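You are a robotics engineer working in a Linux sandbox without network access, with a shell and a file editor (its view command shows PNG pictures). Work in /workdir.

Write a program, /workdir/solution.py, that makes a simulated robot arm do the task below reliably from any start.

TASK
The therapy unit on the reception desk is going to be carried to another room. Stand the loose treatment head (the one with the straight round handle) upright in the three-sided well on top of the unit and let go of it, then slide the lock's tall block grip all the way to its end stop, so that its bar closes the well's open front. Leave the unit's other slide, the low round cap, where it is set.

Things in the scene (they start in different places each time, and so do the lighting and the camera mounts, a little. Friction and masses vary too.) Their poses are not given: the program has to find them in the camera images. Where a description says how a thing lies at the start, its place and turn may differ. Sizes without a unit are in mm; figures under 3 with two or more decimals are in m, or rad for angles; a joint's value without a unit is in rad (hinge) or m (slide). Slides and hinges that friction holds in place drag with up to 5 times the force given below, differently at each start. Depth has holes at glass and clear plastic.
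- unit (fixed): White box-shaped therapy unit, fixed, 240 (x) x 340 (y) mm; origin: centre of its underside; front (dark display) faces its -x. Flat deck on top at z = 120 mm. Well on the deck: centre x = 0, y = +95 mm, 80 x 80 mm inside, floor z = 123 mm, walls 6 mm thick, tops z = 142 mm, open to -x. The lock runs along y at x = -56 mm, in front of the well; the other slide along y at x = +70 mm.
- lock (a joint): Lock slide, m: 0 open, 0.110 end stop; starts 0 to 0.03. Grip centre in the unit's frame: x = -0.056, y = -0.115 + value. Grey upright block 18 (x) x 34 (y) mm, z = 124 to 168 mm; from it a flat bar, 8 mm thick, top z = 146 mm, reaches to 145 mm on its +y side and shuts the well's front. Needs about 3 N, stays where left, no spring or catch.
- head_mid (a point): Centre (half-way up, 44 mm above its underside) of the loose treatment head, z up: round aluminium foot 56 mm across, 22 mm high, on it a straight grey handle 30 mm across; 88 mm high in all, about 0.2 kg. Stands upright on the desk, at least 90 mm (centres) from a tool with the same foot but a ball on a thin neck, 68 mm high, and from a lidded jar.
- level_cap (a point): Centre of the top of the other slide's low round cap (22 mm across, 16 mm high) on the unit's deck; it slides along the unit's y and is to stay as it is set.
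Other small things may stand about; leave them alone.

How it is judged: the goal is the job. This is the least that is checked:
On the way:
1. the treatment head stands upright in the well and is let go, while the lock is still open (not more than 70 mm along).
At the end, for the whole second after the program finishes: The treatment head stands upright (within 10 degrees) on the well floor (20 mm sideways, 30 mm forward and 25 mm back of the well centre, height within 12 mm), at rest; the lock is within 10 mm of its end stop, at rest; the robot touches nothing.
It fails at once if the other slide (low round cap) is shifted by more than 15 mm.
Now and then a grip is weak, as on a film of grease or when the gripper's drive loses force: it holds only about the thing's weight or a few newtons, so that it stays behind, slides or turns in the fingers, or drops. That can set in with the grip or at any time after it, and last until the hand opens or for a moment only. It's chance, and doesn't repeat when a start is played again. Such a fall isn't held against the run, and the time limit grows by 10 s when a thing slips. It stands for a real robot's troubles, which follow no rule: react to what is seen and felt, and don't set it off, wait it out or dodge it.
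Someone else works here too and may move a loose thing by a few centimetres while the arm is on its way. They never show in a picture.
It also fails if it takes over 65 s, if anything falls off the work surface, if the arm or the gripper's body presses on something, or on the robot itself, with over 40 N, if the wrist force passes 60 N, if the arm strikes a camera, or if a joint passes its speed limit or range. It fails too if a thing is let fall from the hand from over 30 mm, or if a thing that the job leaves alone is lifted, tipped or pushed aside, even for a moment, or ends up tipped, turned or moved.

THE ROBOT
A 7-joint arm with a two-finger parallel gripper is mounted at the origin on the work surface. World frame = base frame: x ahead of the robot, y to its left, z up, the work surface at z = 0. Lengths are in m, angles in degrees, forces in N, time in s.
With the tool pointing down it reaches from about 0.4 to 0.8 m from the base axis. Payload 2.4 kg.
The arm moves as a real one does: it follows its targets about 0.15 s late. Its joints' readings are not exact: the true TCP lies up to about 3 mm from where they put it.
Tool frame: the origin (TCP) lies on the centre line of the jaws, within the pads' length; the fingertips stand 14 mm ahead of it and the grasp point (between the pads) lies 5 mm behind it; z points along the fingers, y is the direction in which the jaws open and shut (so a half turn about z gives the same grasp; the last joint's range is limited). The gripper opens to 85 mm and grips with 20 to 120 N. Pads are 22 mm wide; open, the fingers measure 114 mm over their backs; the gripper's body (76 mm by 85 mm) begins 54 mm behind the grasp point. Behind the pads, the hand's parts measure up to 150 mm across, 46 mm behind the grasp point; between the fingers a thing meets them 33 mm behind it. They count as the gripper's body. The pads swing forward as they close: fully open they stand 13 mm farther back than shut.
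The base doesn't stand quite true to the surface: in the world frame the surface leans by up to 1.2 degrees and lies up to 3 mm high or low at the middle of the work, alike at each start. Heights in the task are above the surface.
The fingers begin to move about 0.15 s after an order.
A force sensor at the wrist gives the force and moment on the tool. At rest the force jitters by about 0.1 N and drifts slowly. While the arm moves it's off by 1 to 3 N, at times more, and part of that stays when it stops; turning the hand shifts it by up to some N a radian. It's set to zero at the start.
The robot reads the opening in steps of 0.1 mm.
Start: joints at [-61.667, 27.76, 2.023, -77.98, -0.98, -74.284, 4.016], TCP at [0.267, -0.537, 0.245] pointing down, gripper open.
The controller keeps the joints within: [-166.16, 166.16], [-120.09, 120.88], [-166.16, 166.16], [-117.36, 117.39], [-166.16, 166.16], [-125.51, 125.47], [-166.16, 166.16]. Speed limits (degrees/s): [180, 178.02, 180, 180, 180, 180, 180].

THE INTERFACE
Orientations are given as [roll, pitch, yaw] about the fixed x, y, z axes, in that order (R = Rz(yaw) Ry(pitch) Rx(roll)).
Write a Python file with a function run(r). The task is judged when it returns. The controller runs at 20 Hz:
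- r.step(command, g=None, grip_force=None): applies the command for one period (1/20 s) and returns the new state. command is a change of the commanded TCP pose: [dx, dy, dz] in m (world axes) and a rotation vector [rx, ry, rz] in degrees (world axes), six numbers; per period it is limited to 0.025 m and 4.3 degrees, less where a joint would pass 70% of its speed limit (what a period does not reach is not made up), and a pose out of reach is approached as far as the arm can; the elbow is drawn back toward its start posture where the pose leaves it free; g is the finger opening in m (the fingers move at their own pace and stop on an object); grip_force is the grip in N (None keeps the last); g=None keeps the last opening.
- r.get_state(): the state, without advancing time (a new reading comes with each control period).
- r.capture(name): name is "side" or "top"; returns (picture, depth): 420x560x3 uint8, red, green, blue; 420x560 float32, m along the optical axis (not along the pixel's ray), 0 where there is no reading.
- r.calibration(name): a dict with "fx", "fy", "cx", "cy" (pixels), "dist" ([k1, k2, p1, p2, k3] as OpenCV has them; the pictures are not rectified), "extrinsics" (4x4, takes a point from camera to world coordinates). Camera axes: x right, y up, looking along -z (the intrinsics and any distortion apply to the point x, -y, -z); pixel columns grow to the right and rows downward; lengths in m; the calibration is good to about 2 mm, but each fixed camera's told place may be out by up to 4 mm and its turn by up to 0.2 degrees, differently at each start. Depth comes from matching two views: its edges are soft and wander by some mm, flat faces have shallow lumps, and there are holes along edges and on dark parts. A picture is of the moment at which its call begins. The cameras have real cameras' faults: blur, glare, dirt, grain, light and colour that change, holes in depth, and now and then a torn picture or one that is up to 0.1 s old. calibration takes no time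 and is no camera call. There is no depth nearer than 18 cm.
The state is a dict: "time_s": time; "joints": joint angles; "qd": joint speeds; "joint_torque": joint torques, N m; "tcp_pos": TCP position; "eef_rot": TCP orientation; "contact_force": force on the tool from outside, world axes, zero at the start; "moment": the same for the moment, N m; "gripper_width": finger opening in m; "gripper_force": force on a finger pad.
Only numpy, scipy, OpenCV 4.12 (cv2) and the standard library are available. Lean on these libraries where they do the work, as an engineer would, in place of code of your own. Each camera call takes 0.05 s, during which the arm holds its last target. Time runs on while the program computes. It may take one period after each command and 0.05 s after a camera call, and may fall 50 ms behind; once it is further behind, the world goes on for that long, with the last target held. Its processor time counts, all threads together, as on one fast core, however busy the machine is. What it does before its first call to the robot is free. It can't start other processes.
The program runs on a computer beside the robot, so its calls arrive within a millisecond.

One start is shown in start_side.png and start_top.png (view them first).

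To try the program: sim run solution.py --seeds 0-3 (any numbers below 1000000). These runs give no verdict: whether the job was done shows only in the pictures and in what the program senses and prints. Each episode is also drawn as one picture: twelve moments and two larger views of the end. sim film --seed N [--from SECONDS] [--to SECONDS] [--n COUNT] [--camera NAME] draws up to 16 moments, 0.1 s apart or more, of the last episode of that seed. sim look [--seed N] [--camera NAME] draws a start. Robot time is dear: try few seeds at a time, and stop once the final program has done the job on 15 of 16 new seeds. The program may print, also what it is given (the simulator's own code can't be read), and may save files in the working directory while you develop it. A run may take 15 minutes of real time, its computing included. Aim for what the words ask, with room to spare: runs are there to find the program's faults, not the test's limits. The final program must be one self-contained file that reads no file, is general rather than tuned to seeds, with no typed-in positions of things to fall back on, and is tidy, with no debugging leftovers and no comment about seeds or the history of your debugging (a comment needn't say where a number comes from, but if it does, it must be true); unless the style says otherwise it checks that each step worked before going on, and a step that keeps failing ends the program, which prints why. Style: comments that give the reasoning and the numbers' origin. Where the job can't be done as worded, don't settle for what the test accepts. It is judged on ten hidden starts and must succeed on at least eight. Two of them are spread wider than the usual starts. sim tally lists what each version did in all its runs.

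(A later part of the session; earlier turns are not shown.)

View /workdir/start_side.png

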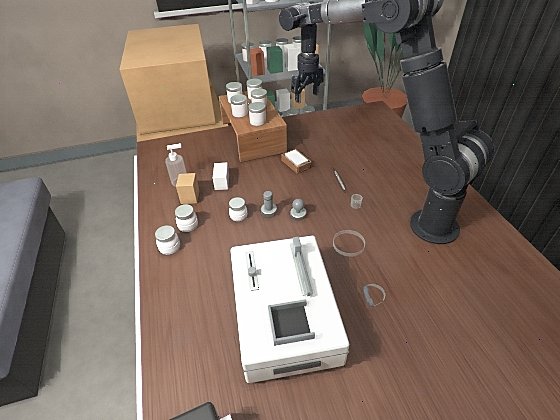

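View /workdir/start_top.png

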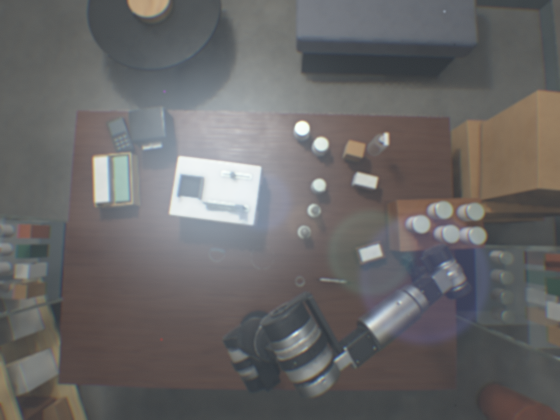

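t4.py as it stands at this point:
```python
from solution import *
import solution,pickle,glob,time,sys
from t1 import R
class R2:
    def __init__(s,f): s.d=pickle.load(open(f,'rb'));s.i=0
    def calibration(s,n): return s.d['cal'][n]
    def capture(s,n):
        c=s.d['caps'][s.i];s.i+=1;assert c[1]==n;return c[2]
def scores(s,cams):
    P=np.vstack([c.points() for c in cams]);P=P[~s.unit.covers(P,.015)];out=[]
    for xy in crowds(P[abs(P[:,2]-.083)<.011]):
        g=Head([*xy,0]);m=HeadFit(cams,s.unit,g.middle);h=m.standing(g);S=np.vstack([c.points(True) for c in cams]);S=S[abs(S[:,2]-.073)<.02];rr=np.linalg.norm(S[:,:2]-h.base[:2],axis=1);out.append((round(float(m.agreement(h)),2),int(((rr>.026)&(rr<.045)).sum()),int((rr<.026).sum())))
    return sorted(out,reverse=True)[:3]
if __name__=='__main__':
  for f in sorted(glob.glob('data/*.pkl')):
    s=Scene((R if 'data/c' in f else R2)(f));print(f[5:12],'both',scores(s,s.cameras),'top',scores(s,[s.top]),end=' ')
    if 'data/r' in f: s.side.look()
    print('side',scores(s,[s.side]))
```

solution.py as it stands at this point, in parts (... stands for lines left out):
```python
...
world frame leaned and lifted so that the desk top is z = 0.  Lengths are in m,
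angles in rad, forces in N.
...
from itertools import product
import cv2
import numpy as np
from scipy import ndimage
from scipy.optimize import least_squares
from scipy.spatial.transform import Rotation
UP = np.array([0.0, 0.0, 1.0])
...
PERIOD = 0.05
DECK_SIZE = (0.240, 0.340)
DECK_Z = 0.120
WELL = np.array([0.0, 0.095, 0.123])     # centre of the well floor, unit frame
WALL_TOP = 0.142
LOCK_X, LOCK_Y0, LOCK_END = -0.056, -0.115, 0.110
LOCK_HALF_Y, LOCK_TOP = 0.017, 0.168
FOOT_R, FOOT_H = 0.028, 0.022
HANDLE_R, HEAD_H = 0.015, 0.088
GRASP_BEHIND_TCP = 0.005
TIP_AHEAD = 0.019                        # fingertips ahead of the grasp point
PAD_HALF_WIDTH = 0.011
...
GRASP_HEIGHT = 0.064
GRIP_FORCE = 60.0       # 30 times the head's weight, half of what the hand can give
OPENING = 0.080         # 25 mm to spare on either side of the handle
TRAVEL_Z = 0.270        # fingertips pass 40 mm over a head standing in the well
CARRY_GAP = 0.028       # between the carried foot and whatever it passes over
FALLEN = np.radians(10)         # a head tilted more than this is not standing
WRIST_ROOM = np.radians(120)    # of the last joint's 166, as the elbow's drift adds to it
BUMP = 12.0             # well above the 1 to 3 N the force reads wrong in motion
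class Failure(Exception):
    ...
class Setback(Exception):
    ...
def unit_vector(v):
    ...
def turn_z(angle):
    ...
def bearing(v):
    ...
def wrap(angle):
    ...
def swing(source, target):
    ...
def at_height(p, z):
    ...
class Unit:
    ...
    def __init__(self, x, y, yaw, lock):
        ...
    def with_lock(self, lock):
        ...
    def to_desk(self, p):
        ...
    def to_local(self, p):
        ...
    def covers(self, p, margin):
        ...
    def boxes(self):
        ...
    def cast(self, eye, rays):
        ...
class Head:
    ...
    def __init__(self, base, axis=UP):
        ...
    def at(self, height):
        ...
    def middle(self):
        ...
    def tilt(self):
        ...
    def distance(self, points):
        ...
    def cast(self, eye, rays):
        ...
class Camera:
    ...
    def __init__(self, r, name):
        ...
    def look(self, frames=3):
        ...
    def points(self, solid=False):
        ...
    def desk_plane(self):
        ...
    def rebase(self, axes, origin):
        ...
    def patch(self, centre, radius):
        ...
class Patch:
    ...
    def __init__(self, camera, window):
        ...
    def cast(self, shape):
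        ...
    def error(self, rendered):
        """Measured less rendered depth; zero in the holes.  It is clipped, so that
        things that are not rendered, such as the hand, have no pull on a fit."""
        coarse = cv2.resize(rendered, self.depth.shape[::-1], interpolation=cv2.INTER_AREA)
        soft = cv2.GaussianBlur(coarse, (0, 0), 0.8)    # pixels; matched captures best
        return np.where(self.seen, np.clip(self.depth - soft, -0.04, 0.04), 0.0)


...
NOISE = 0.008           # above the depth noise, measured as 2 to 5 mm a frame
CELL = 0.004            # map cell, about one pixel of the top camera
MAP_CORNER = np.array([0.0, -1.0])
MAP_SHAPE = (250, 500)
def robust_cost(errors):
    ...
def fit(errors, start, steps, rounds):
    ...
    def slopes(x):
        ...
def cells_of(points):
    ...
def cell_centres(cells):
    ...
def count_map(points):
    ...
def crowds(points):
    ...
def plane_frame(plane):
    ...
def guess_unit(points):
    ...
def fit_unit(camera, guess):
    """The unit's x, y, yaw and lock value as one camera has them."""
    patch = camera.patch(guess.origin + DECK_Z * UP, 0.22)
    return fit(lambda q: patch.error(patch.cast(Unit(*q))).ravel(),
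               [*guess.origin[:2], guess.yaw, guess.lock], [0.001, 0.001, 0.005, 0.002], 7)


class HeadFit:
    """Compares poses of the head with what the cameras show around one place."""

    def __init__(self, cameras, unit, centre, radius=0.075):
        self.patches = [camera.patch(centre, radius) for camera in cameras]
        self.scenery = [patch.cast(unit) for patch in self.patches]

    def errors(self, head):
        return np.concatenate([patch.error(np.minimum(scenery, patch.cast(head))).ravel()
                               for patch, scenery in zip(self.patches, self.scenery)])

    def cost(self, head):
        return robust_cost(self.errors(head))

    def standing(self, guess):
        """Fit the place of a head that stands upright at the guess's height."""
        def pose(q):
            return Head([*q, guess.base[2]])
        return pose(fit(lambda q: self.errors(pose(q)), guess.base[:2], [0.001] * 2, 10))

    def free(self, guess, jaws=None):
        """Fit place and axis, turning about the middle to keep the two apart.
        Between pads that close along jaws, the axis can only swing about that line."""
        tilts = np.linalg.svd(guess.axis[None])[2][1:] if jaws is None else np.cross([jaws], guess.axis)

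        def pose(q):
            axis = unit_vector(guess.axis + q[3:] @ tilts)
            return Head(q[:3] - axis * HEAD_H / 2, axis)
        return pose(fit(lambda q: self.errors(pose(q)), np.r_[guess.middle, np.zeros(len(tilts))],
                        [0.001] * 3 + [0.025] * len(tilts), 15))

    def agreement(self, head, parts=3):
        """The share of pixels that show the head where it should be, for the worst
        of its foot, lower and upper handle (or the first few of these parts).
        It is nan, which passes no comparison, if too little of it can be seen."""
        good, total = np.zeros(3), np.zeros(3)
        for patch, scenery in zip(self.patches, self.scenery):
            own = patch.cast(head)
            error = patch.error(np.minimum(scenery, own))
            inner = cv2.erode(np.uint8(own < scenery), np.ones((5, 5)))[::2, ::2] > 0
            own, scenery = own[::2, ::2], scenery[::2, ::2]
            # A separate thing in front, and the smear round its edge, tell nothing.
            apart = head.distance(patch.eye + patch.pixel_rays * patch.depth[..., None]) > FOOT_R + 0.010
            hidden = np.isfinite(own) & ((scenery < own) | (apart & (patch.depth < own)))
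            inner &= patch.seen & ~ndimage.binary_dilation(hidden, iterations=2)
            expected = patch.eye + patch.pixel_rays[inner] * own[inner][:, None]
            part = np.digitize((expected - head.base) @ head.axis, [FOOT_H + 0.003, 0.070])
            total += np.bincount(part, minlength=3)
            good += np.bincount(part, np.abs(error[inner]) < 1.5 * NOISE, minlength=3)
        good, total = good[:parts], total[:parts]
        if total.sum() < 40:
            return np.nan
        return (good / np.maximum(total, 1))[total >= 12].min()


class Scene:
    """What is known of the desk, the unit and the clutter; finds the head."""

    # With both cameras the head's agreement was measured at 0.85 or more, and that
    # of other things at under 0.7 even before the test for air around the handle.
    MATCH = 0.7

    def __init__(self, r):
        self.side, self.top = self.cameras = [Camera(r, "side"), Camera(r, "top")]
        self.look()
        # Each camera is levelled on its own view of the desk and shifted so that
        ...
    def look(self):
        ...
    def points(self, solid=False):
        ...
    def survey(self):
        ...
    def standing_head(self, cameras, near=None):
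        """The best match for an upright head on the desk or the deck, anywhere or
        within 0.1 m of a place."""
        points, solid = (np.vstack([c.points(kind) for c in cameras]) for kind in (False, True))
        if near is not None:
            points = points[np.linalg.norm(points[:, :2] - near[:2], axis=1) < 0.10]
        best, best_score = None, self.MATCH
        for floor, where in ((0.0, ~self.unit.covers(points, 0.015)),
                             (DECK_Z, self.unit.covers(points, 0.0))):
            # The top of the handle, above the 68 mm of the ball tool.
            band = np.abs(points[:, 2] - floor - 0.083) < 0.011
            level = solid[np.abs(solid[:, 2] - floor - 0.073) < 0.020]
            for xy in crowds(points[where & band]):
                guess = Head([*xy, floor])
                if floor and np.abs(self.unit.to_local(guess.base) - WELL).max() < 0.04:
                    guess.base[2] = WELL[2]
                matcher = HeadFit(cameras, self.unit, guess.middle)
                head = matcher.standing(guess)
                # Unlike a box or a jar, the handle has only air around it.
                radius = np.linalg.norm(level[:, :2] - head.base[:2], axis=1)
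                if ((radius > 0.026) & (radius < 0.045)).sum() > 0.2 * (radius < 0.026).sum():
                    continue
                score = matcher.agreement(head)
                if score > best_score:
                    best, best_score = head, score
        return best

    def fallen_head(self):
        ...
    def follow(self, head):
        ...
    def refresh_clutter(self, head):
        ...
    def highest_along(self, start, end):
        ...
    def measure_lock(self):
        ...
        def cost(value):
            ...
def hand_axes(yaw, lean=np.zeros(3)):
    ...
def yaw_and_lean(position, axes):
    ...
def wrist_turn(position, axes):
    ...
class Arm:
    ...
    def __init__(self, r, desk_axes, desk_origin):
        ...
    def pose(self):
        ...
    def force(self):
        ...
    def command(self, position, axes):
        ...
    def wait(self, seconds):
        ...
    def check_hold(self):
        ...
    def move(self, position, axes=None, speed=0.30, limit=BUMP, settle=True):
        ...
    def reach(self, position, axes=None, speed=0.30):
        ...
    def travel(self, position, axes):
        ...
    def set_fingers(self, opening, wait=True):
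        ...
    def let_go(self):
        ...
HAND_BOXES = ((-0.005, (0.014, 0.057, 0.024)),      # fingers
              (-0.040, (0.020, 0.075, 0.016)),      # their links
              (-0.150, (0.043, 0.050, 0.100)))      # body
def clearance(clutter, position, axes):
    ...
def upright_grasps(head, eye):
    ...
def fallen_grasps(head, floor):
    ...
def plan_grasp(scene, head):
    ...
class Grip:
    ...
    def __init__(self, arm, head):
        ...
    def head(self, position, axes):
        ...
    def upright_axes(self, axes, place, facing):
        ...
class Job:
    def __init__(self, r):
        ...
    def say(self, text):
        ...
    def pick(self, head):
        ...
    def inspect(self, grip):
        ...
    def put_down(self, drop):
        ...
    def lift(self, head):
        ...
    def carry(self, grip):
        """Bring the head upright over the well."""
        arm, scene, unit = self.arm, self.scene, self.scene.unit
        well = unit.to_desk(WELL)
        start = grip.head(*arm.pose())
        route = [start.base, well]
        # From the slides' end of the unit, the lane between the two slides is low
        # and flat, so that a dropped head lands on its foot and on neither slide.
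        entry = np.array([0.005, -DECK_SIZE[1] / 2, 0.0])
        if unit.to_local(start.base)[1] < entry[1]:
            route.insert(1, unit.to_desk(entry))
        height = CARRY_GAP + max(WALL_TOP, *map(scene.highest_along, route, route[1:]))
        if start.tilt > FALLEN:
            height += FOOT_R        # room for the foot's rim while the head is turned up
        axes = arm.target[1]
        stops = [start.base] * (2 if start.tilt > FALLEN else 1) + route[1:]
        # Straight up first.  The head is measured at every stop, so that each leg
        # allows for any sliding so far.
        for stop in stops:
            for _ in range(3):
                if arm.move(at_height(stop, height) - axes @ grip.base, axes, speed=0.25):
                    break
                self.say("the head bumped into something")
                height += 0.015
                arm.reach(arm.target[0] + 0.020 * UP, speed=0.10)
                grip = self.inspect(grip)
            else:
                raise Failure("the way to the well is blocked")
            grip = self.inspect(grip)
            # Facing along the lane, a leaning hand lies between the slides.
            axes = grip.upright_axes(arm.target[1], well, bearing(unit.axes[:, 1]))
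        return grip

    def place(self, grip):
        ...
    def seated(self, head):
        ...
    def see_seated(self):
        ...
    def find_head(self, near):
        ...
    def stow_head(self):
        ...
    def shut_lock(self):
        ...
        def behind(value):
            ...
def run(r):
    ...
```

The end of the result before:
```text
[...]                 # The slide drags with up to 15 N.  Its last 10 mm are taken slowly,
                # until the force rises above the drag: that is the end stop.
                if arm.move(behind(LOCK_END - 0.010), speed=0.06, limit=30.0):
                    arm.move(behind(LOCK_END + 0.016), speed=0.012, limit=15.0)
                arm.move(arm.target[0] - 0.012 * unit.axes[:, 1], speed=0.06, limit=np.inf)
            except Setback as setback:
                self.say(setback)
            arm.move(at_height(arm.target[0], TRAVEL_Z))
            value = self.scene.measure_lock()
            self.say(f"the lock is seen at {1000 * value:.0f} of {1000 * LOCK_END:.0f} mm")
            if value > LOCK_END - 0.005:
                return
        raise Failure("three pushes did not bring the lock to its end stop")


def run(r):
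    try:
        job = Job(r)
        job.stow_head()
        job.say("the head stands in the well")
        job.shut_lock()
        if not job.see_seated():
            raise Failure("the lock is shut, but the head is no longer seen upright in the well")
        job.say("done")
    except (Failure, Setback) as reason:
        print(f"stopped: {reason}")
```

```bash
cd /workdir; python3 - <<'E'
s=open('solution.py').read()
def rep(a,b):
    global s
    assert s.count(a)==1,a
    s=s.replace(a,b)
rep("floor - 0.073) < 0.020]","floor - 0.080) < 0.013]")
rep('''                # Unlike a box or a jar, the handle has only air around it.
''','''                # Unlike a box or a jar, the handle's top has air around it.  A lack of
                # it only lowers the score, as the head may be beside something tall.
''')
rep('''                if ((radius > 0.026) & (radius < 0.045)).sum() > 0.2 * (radius < 0.026).sum():
                    continue
                score = matcher.agreement(head)
''','''                crowded = ((radius > 0.026) & (radius < 0.045)).sum() > 0.2 * (radius < 0.026).sum()
                score = matcher.agreement(head) - 0.2 * crowded
''')
rep("and flat, so that a dropped head lands on its foot and on neither slide.","and flat: should the head drop there, it falls least and misses the cap.")
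rep("# pixels; matched captures best","# pixels, chosen to match captures")
open('solution.py','w').write(s)
s=open('t4.py').read().replace("S[:,2]-.073)<.02]","S[:,2]-.08)<.013]").replace(",'top',scores(s,[s.top])","")
open('t4.py','w').write(s)
E
python3 t4.py; sim run solution.py --seeds 100-107
```

```text
c179921 both [(0.97, 0, 65), (0.73, 185, 126), (0.66, 109, 123)] side [(1.0, 0, 48), (0.7, 66, 144), (0.69, 67, 56)]
c179921 both [(0.93, 0, 50), (0.73, 170, 124), (0.61, 164, 122)] side [(0.85, 0, 30), (0.72, 34, 54), (0.7, 56, 143)]
c179921 both [(0.96, 0, 52), (0.67, 95, 241), (0.62, 127, 114)] side [(1.0, 0, 36), (0.75, 40, 157), (0.66, 56, 57)]
c179921 both [(0.99, 0, 55), (0.72, 156, 113), (0.69, 99, 100)] side [(1.0, 0, 36), (0.74, 31, 46), (0.69, 63, 61)]
c179921 both [(0.93, 0, 57), (0.83, 99, 106), (0.67, 160, 110)] side [(0.92, 0, 43), (0.76, 60, 62), (0.7, 74, 151)]
c179921 both [(0.87, 0, 54), (0.73, 171, 124), (0.62, 148, 124)] side [(0.87, 0, 36), (0.78, 68, 141), (0.68, 62, 57)]
r710820 both [(0.88, 0, 64), (0.69, 169, 120), (0.67, 107, 105)] side [(0.96, 0, 40), (0.82, 36, 65), (0.75, 83, 144)]
r714390 both [(0.97, 0, 57), (0.77, 137, 120), (0.63, 171, 129)] side [(0.96, 0, 37), (0.77, 83, 140), (0.67, 91, 135)]
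r717882 both [(0.9, 0, 46), (0.58, 164, 120), (0.56, 126, 112)] side [(0.98, 0, 30), (0.68, 26, 65), (0.65, 38, 56)]
r719281 both [(0.9, 0, 65), (0.65, 180, 117), (0.59, 84, 76)] side [(0.93, 0, 43), (0.84, 29, 68), (0.64, 78, 162)]
r722020 both [(0.94, 0, 48), (0.66, 85, 244), (0.63, 175, 119)] side [(0.97, 0, 36), (0.74, 46, 59), (0.68, 35, 158)]
r722773 both [(0.95, 0, 61), (0.68, 125, 119), (0.6, 163, 244)] side [(1.0, 0, 50), (0.74, 74, 147), (0.69, 27, 46)]
r739828 both [(0.98, 0, 76), (0.77, 151, 108), (0.62, 159, 260)] side [(0.97, 0, 53), (0.84, 70, 149), (0.28, 0, 32)]
seed 100: ran (27.83 s, 0.58 s of it while the program computed)
  peaks (forces smoothed over 0.04 s; joint_speed as a share of its limit): {'wrist_N': 17.43, 'joint_speed': 0.46}
  printed:
     17.1 s  the head stands in the well
     26.2 s  the lock is seen at 111 of 110 mm
     26.2 s  done
seed 101: ran (27.58 s, 0.63 s of it while the program computed)
  peaks (forces smoothed over 0.04 s; joint_speed as a share of its limit): {'wrist_N': 21.78, 'joint_speed': 0.28}
  printed:
     16.9 s  the head stands in the well
     26.0 s  the lock is seen at 110 of 110 mm
     26.0 s  done
seed 102: ran (36.53 s, 0.68 s of it while the program computed)
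  peaks (forces smoothed over 0.04 s; joint_speed as a share of its limit): {'wrist_N': 26.95, 'joint_speed': 0.39}; upsets: ['head was moved 26 mm at 3.0 s']
  printed:
      3.8 s  the head has moved by 26 mm
      9.8 s  the grip is weak: 10 N, and the head slid 21 mm
     25.7 s  the head stands in the well
     34.9 s  the lock is seen at 112 of 110 mm
     34.9 s  done
seed 103: ran (27.81 s, 0.56 s of it while the program computed)
  peaks (forces smoothed over 0.04 s; joint_speed as a share of its limit): {'wrist_N': 29.7, 'joint_speed': 0.42}; upsets: ['head was moved 18 mm at 2.1 s']
  printed:
      3.6 s  the head has moved by 13 mm
     17.4 s  the head stands in the well
     26.2 s  the lock is seen at 110 of 110 mm
     26.2 s  done
seed 104: ran (27.62 s, 0.47 s of it while the program computed)
  peaks (forces smoothed over 0.04 s; joint_speed as a share of its limit): {'wrist_N': 27.76, 'joint_speed': 0.36}
  printed:
     16.9 s  the head stands in the well
     26.0 s  the lock is seen at 111 of 110 mm
     26.0 s  done
seed 105: ran (29.31 s, 0.71 s of it while the program computed)
  peaks (forces smoothed over 0.04 s; joint_speed as a share of its limit): {'wrist_N': 24.39, 'joint_speed': 0.27}; upsets: ['head was moved 29 mm at 3.5 s']
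  printed:
      4.2 s  the head has moved by 25 mm
     18.5 s  the head stands in the well
     27.7 s  the lock is seen at 111 of 110 mm
     27.7 s  done
seed 106: ran (27.44 s, 0.54 s of it while the program computed)
  peaks (forces smoothed over 0.04 s; joint_speed as a share of its limit): {'wrist_N': 20.68, 'joint_speed': 0.27}
  printed:
     16.9 s  the head stands in the well
     25.8 s  the lock is seen at 110 of 110 mm
     25.8 s  done
seed 107: ran (28.12 s, 0.47 s of it while the program computed)
  peaks (forces smoothed over 0.04 s; joint_speed as a share of its limit): {'wrist_N': 25.16, 'joint_speed': 0.3}
  printed:
     17.0 s  the head stands in the well
     26.5 s  the lock is seen at 111 of 110 mm
     26.5 s  done
seed 100 drawn, picture: /workdir/pics/film_33_100.png
seed 101 drawn, picture: /workdir/pics/film_33_101.png
seed 102 drawn, picture: /workdir/pics/film_33_102.png
seed 103 drawn, picture: /workdir/pics/film_33_103.png
seed 104 drawn, picture: /workdir/pics/film_33_104.png
seed 105 drawn, picture: /workdir/pics/film_33_105.png
seed 106 drawn, picture: /workdir/pics/film_33_106.png
seed 107 drawn, picture: /workdir/pics/film_33_107.png
8 run
```

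```bash
cd /workdir; python3 - <<'E'
import ast
s=o=open('solution.py').read()
a='''    # With both cameras the head's agreement was measured at 0.85 or more, and that
    # of other things at under 0.7 even before the test for air around the handle.
'''
assert a in s
s=s.replace(a,'''    # In captures with both cameras a standing head scored 0.85 or more, and other
    # things under 0.65 once marked down for having no air around their tops.
''')
print(ast.dump(ast.parse(s))==ast.dump(ast.parse(o)));open('solution.py','w').write(s)
E
sim run solution.py --seeds 108-115; python3 - <<'E'
import cv2,glob,numpy as np
t=[]
for n in range(100,116):
    im=cv2.imread(sorted(glob.glob(f'pics/film_*_{n}.png'))[-1])
    a=cv2.resize(im[0:225,0:300][75:215,75:215],(280,280),interpolation=cv2.INTER_CUBIC);b=im[675:,600:][150:430,150:430].copy()
    cv2.putText(a,str(n),(5,20),0,.7,(0,255,255),2);t.append(np.hstack([a,b]))
for k in (0,1): cv2.imwrite(f'pics/end{k}.png',np.vstack([np.hstack(t[8*k+2*i:8*k+2*i+2]) for i in range(4)]))
E
```

View /workdir/pics/end0.png

View /workdir/pics/end1.png

```text
True
seed 108: ran (29.62 s, 0.72 s of it while the program computed)
  peaks (forces smoothed over 0.04 s; joint_speed as a share of its limit): {'wrist_N': 28.01, 'joint_speed': 0.21}; upsets: ['head was moved 27 mm at 4.0 s']
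  printed:
      5.0 s  the head has moved by 25 mm
     18.6 s  the head stands in the well
     28.0 s  the lock is seen at 111 of 110 mm
     28.0 s  done
seed 109: ran (36.98 s, 0.58 s of it while the program computed)
  peaks (forces smoothed over 0.04 s; joint_speed as a share of its limit): {'wrist_N': 20.77, 'joint_speed': 0.23}
  printed:
      9.5 s  the grip is weak: 5 N, and the head slid 27 mm
     26.5 s  the head stands in the well
     35.4 s  the lock is seen at 110 of 110 mm
     35.4 s  done
seed 110: ran (28.42 s, 0.47 s of it while the program computed)
  peaks (forces smoothed over 0.04 s; joint_speed as a share of its limit): {'wrist_N': 25.67, 'joint_speed': 0.43}
  printed:
     17.6 s  the head stands in the well
     26.8 s  the lock is seen at 110 of 110 mm
     26.8 s  done
seed 111: ran (27.87 s, 0.62 s of it while the program computed)
  peaks (forces smoothed over 0.04 s; joint_speed as a share of its limit): {'wrist_N': 21.56, 'joint_speed': 0.34}
  printed:
     17.0 s  the head stands in the well
     26.3 s  the lock is seen at 110 of 110 mm
     26.3 s  done
seed 112: ran (27.72 s, 0.47 s of it while the program computed)
  peaks (forces smoothed over 0.04 s; joint_speed as a share of its limit): {'wrist_N': 27.57, 'joint_speed': 0.42}
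  printed:
     16.9 s  the head stands in the well
     26.1 s  the lock is seen at 111 of 110 mm
     26.1 s  done
seed 113: ran (27.45 s, 0.5 s of it while the program computed)
  peaks (forces smoothed over 0.04 s; joint_speed as a share of its limit): {'wrist_N': 25.25, 'joint_speed': 0.34}
  printed:
     16.9 s  the head stands in the well
     25.9 s  the lock is seen at 110 of 110 mm
     25.9 s  done
seed 114: ran (27.71 s, 0.51 s of it while the program computed)
  peaks (forces smoothed over 0.04 s; joint_speed as a share of its limit): {'wrist_N': 22.55, 'joint_speed': 0.44}
  printed:
     17.0 s  the head stands in the well
     26.1 s  the lock is seen at 109 of 110 mm
     26.1 s  done
seed 115: ran (27.9 s, 0.55 s of it while the program computed)
  peaks (forces smoothed over 0.04 s; joint_speed as a share of its limit): {'wrist_N': 25.2, 'joint_speed': 0.36}
  printed:
     17.1 s  the head stands in the well
     26.3 s  the lock is seen at 110 of 110 mm
     26.3 s  done
seed 108 drawn, picture: /workdir/pics/film_41_108.png
seed 109 drawn, picture: /workdir/pics/film_41_109.png
seed 110 drawn, picture: /workdir/pics/film_41_110.png
seed 111 drawn, picture: /workdir/pics/film_41_111.png
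seed 112 drawn, picture: /workdir/pics/film_41_112.png
seed 113 drawn, picture: /workdir/pics/film_41_113.png
seed 114 drawn, picture: /workdir/pics/film_41_114.png
seed 115 drawn, picture: /workdir/pics/film_41_115.png
8 run
```

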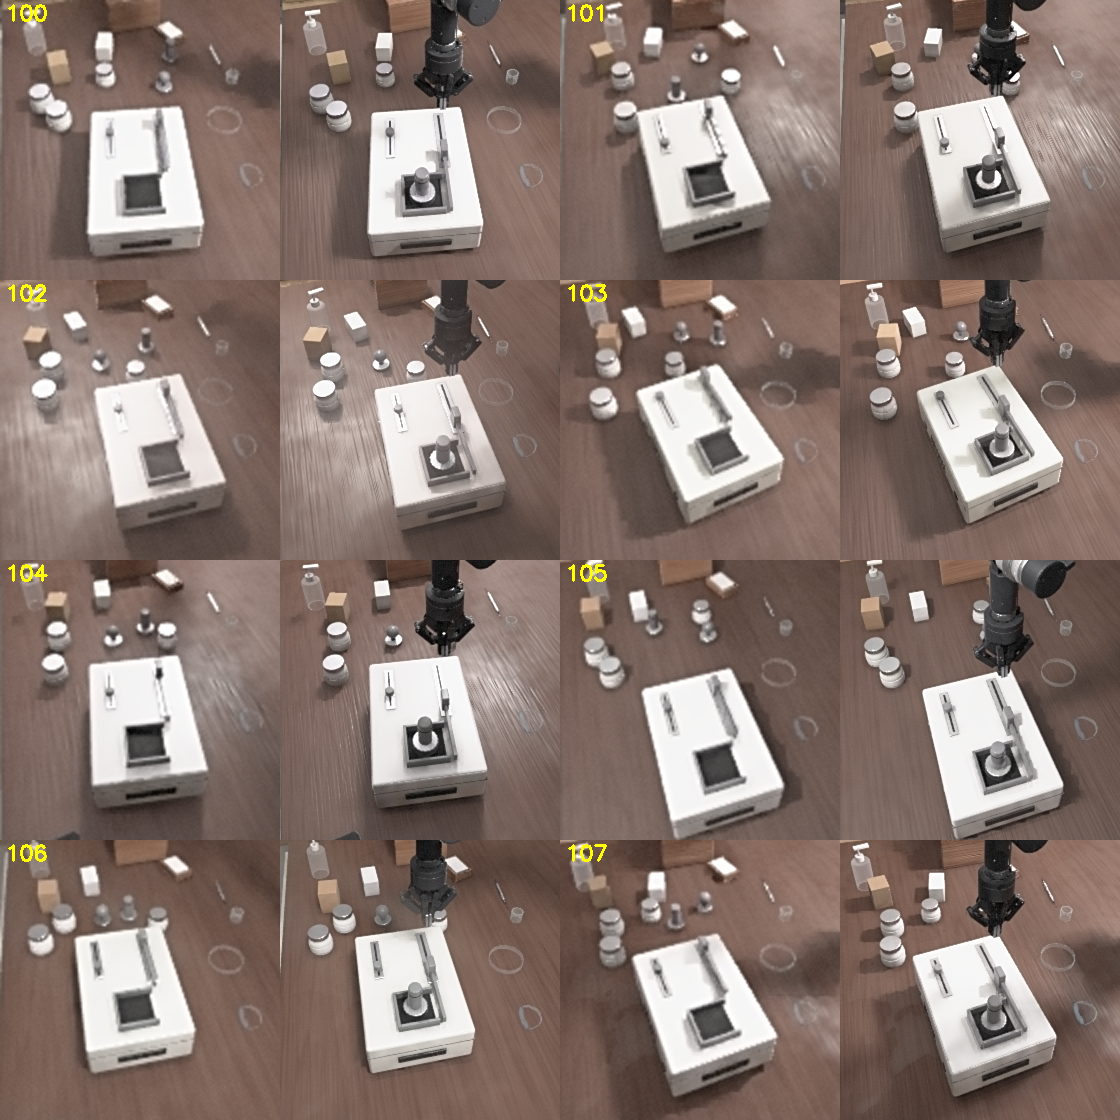

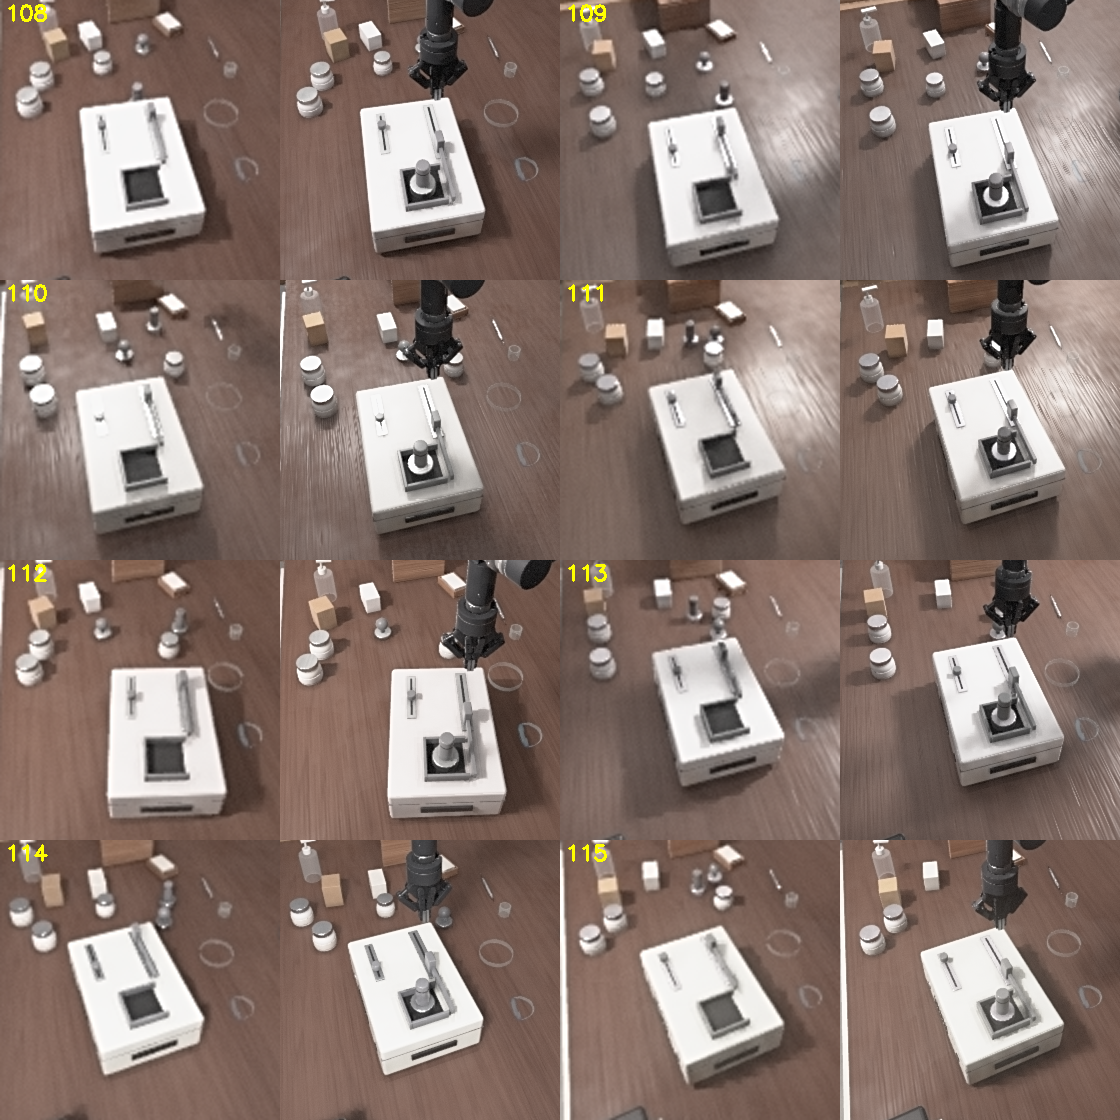

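```bash
cd /workdir; sim tally; grep -n -i -E "seed|debug|open\(|pickle" solution.py; mkdir -p scratch; mv cap.py view.py v2.py p1.py t?.py mk.py lg.py dev.py *.txt data scratch/; ls
```

```text
version 1, cap.py: 6 runs, on seeds 0-5; peak wrist force 0 N, highest fall 0 mm, largest shift of a thing to be left alone 0 mm
version 2, dev.py: 2 runs, on seeds 0-1; peak wrist force 27 N, highest fall 0 mm, largest shift of a thing to be left alone 0 mm
version 3, dev.py: 8 runs, on seeds 10-17; peak wrist force 27 N, highest fall 0 mm, largest shift of a thing to be left alone 0 mm
version 4, dev.py: 4 runs, on seeds 10-12,14; peak wrist force 24 N, highest fall 127 mm, largest shift of a thing to be left alone 0 mm
version 5, dev.py: 4 runs, on seeds 13-15,17; peak wrist force 27 N, highest fall 135 mm, largest shift of a thing to be left alone 19 mm
version 6, dev.py: 1 runs, on seeds 16; peak wrist force 21 N, highest fall 0 mm, largest shift of a thing to be left alone 0 mm
version 7, solution.py: 8 runs, on seeds 100-107; peak wrist force 30 N, highest fall 0 mm, largest shift of a thing to be left alone 0 mm
version 8, solution.py as it stands: 8 runs, on seeds 108-115; peak wrist force 28 N, highest fall 0 mm, largest shift of a thing to be left alone 0 mm
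pics
scratch
solution.py
start_side.png
start_top.png
```

```bash
cd /workdir/scratch; PYTHONPATH=.. python3 - <<'E'
from t4 import *
rows=[]
for f in ('710820','714390','717882','719281'):
    d=pickle.load(open(f'data/r{f}.pkl','rb'));C=[c for c in d['caps'] if c[1]=='side'];T=np.array([c[0] for c in C])
    med=lambda cs:np.median([c[2][1] for c in cs],0)
    t2=[c[0] for c in d['caps'] if c[1]=='top'][5];a=med(C[:5]);b=med([c for c in C if t2-.5<c[0]<t2]);e=med(C[-3:]);print(f,round(t2,1),T[-1].round(1))
    im=lambda x,y:cv2.resize(np.clip(np.where((x>0)&(y>0),x-y,0)*3000+128,0,255).astype(np.uint8)[140:300,150:390],None,fx=2,fy=2,interpolation=0)
    rows.append(np.hstack([im(b,a),im(e,b)]))
cv2.imwrite('../pics/a.png',np.vstack(rows))
E
rm -rf ../__pycache__
```

View /workdir/pics/a.png

```text
Traceback (most recent call last):
  File "<stdin>", line 1, in <module>
  File "/workdir/scratch/t4.py", line 1, in <module>
    from solution import *
  File "/workdir/solution.py", line 11, in <module>
    import cv2
ModuleNotFoundError: No module named 'cv2'
```

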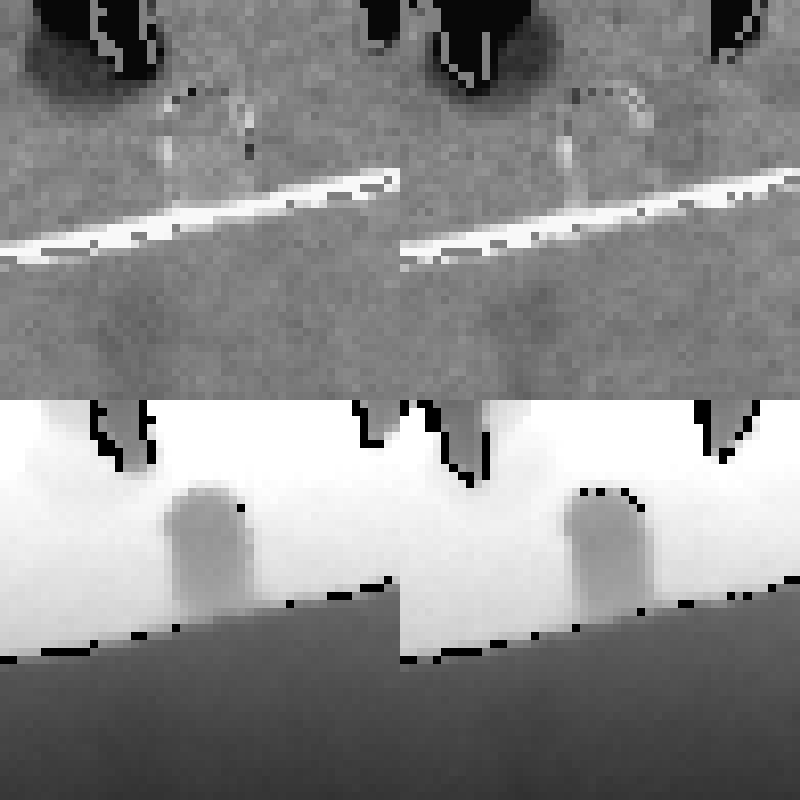

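```bash
cd /workdir/scratch; python3 - <<'E'
import pickle,numpy as np,cv2
rows=[]
for f in ('710820','714390','717882','719281'):
    d=pickle.load(open(f'data/r{f}.pkl','rb'));C=[c for c in d['caps'] if c[1]=='side'];T=np.array([c[0] for c in C])
    med=lambda cs:np.median([c[2][1] for c in cs],0)
    t2=[c[0] for c in d['caps'] if c[1]=='top'][5];a=med(C[:5]);b=med([c for c in C if t2-.5<c[0]<t2]);e=med(C[-3:]);print(f,round(t2,1),T[-1].round(1))
    im=lambda x,y:cv2.resize(np.clip(np.where((x>0)&(y>0),x-y,0)*3000+128,0,255).astype(np.uint8)[140:300,150:390],None,fx=2,fy=2,interpolation=0)
    rows.append(np.hstack([im(b,a),im(e,b)]))
cv2.imwrite('../pics/a.png',np.vstack(rows))
E
```

View /workdir/pics/a.png

```text
710820 15.4 35.7
714390 19.2 45.7
717882 15.3 41.6
719281 18.9 42.4
```

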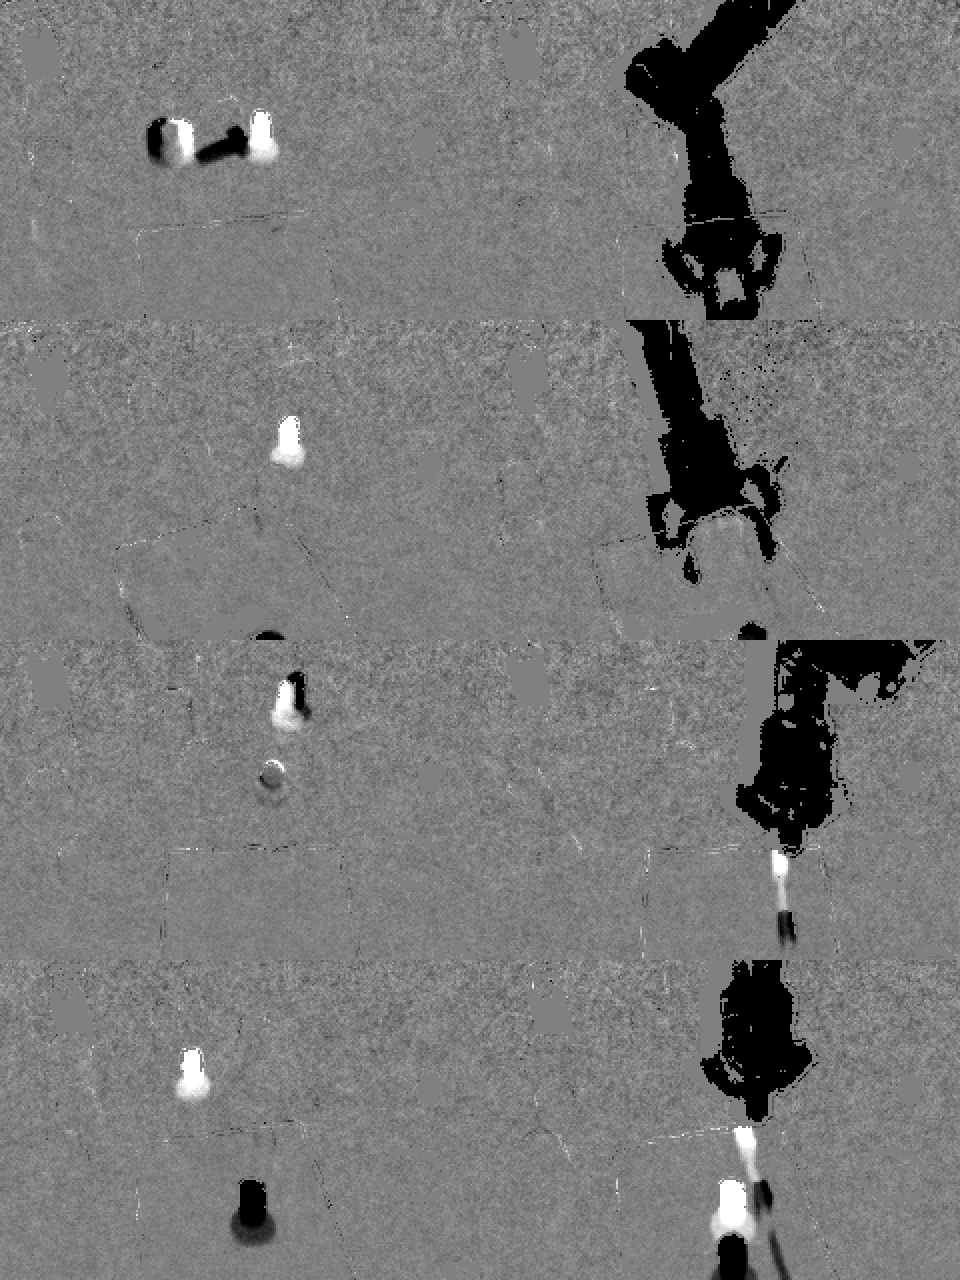

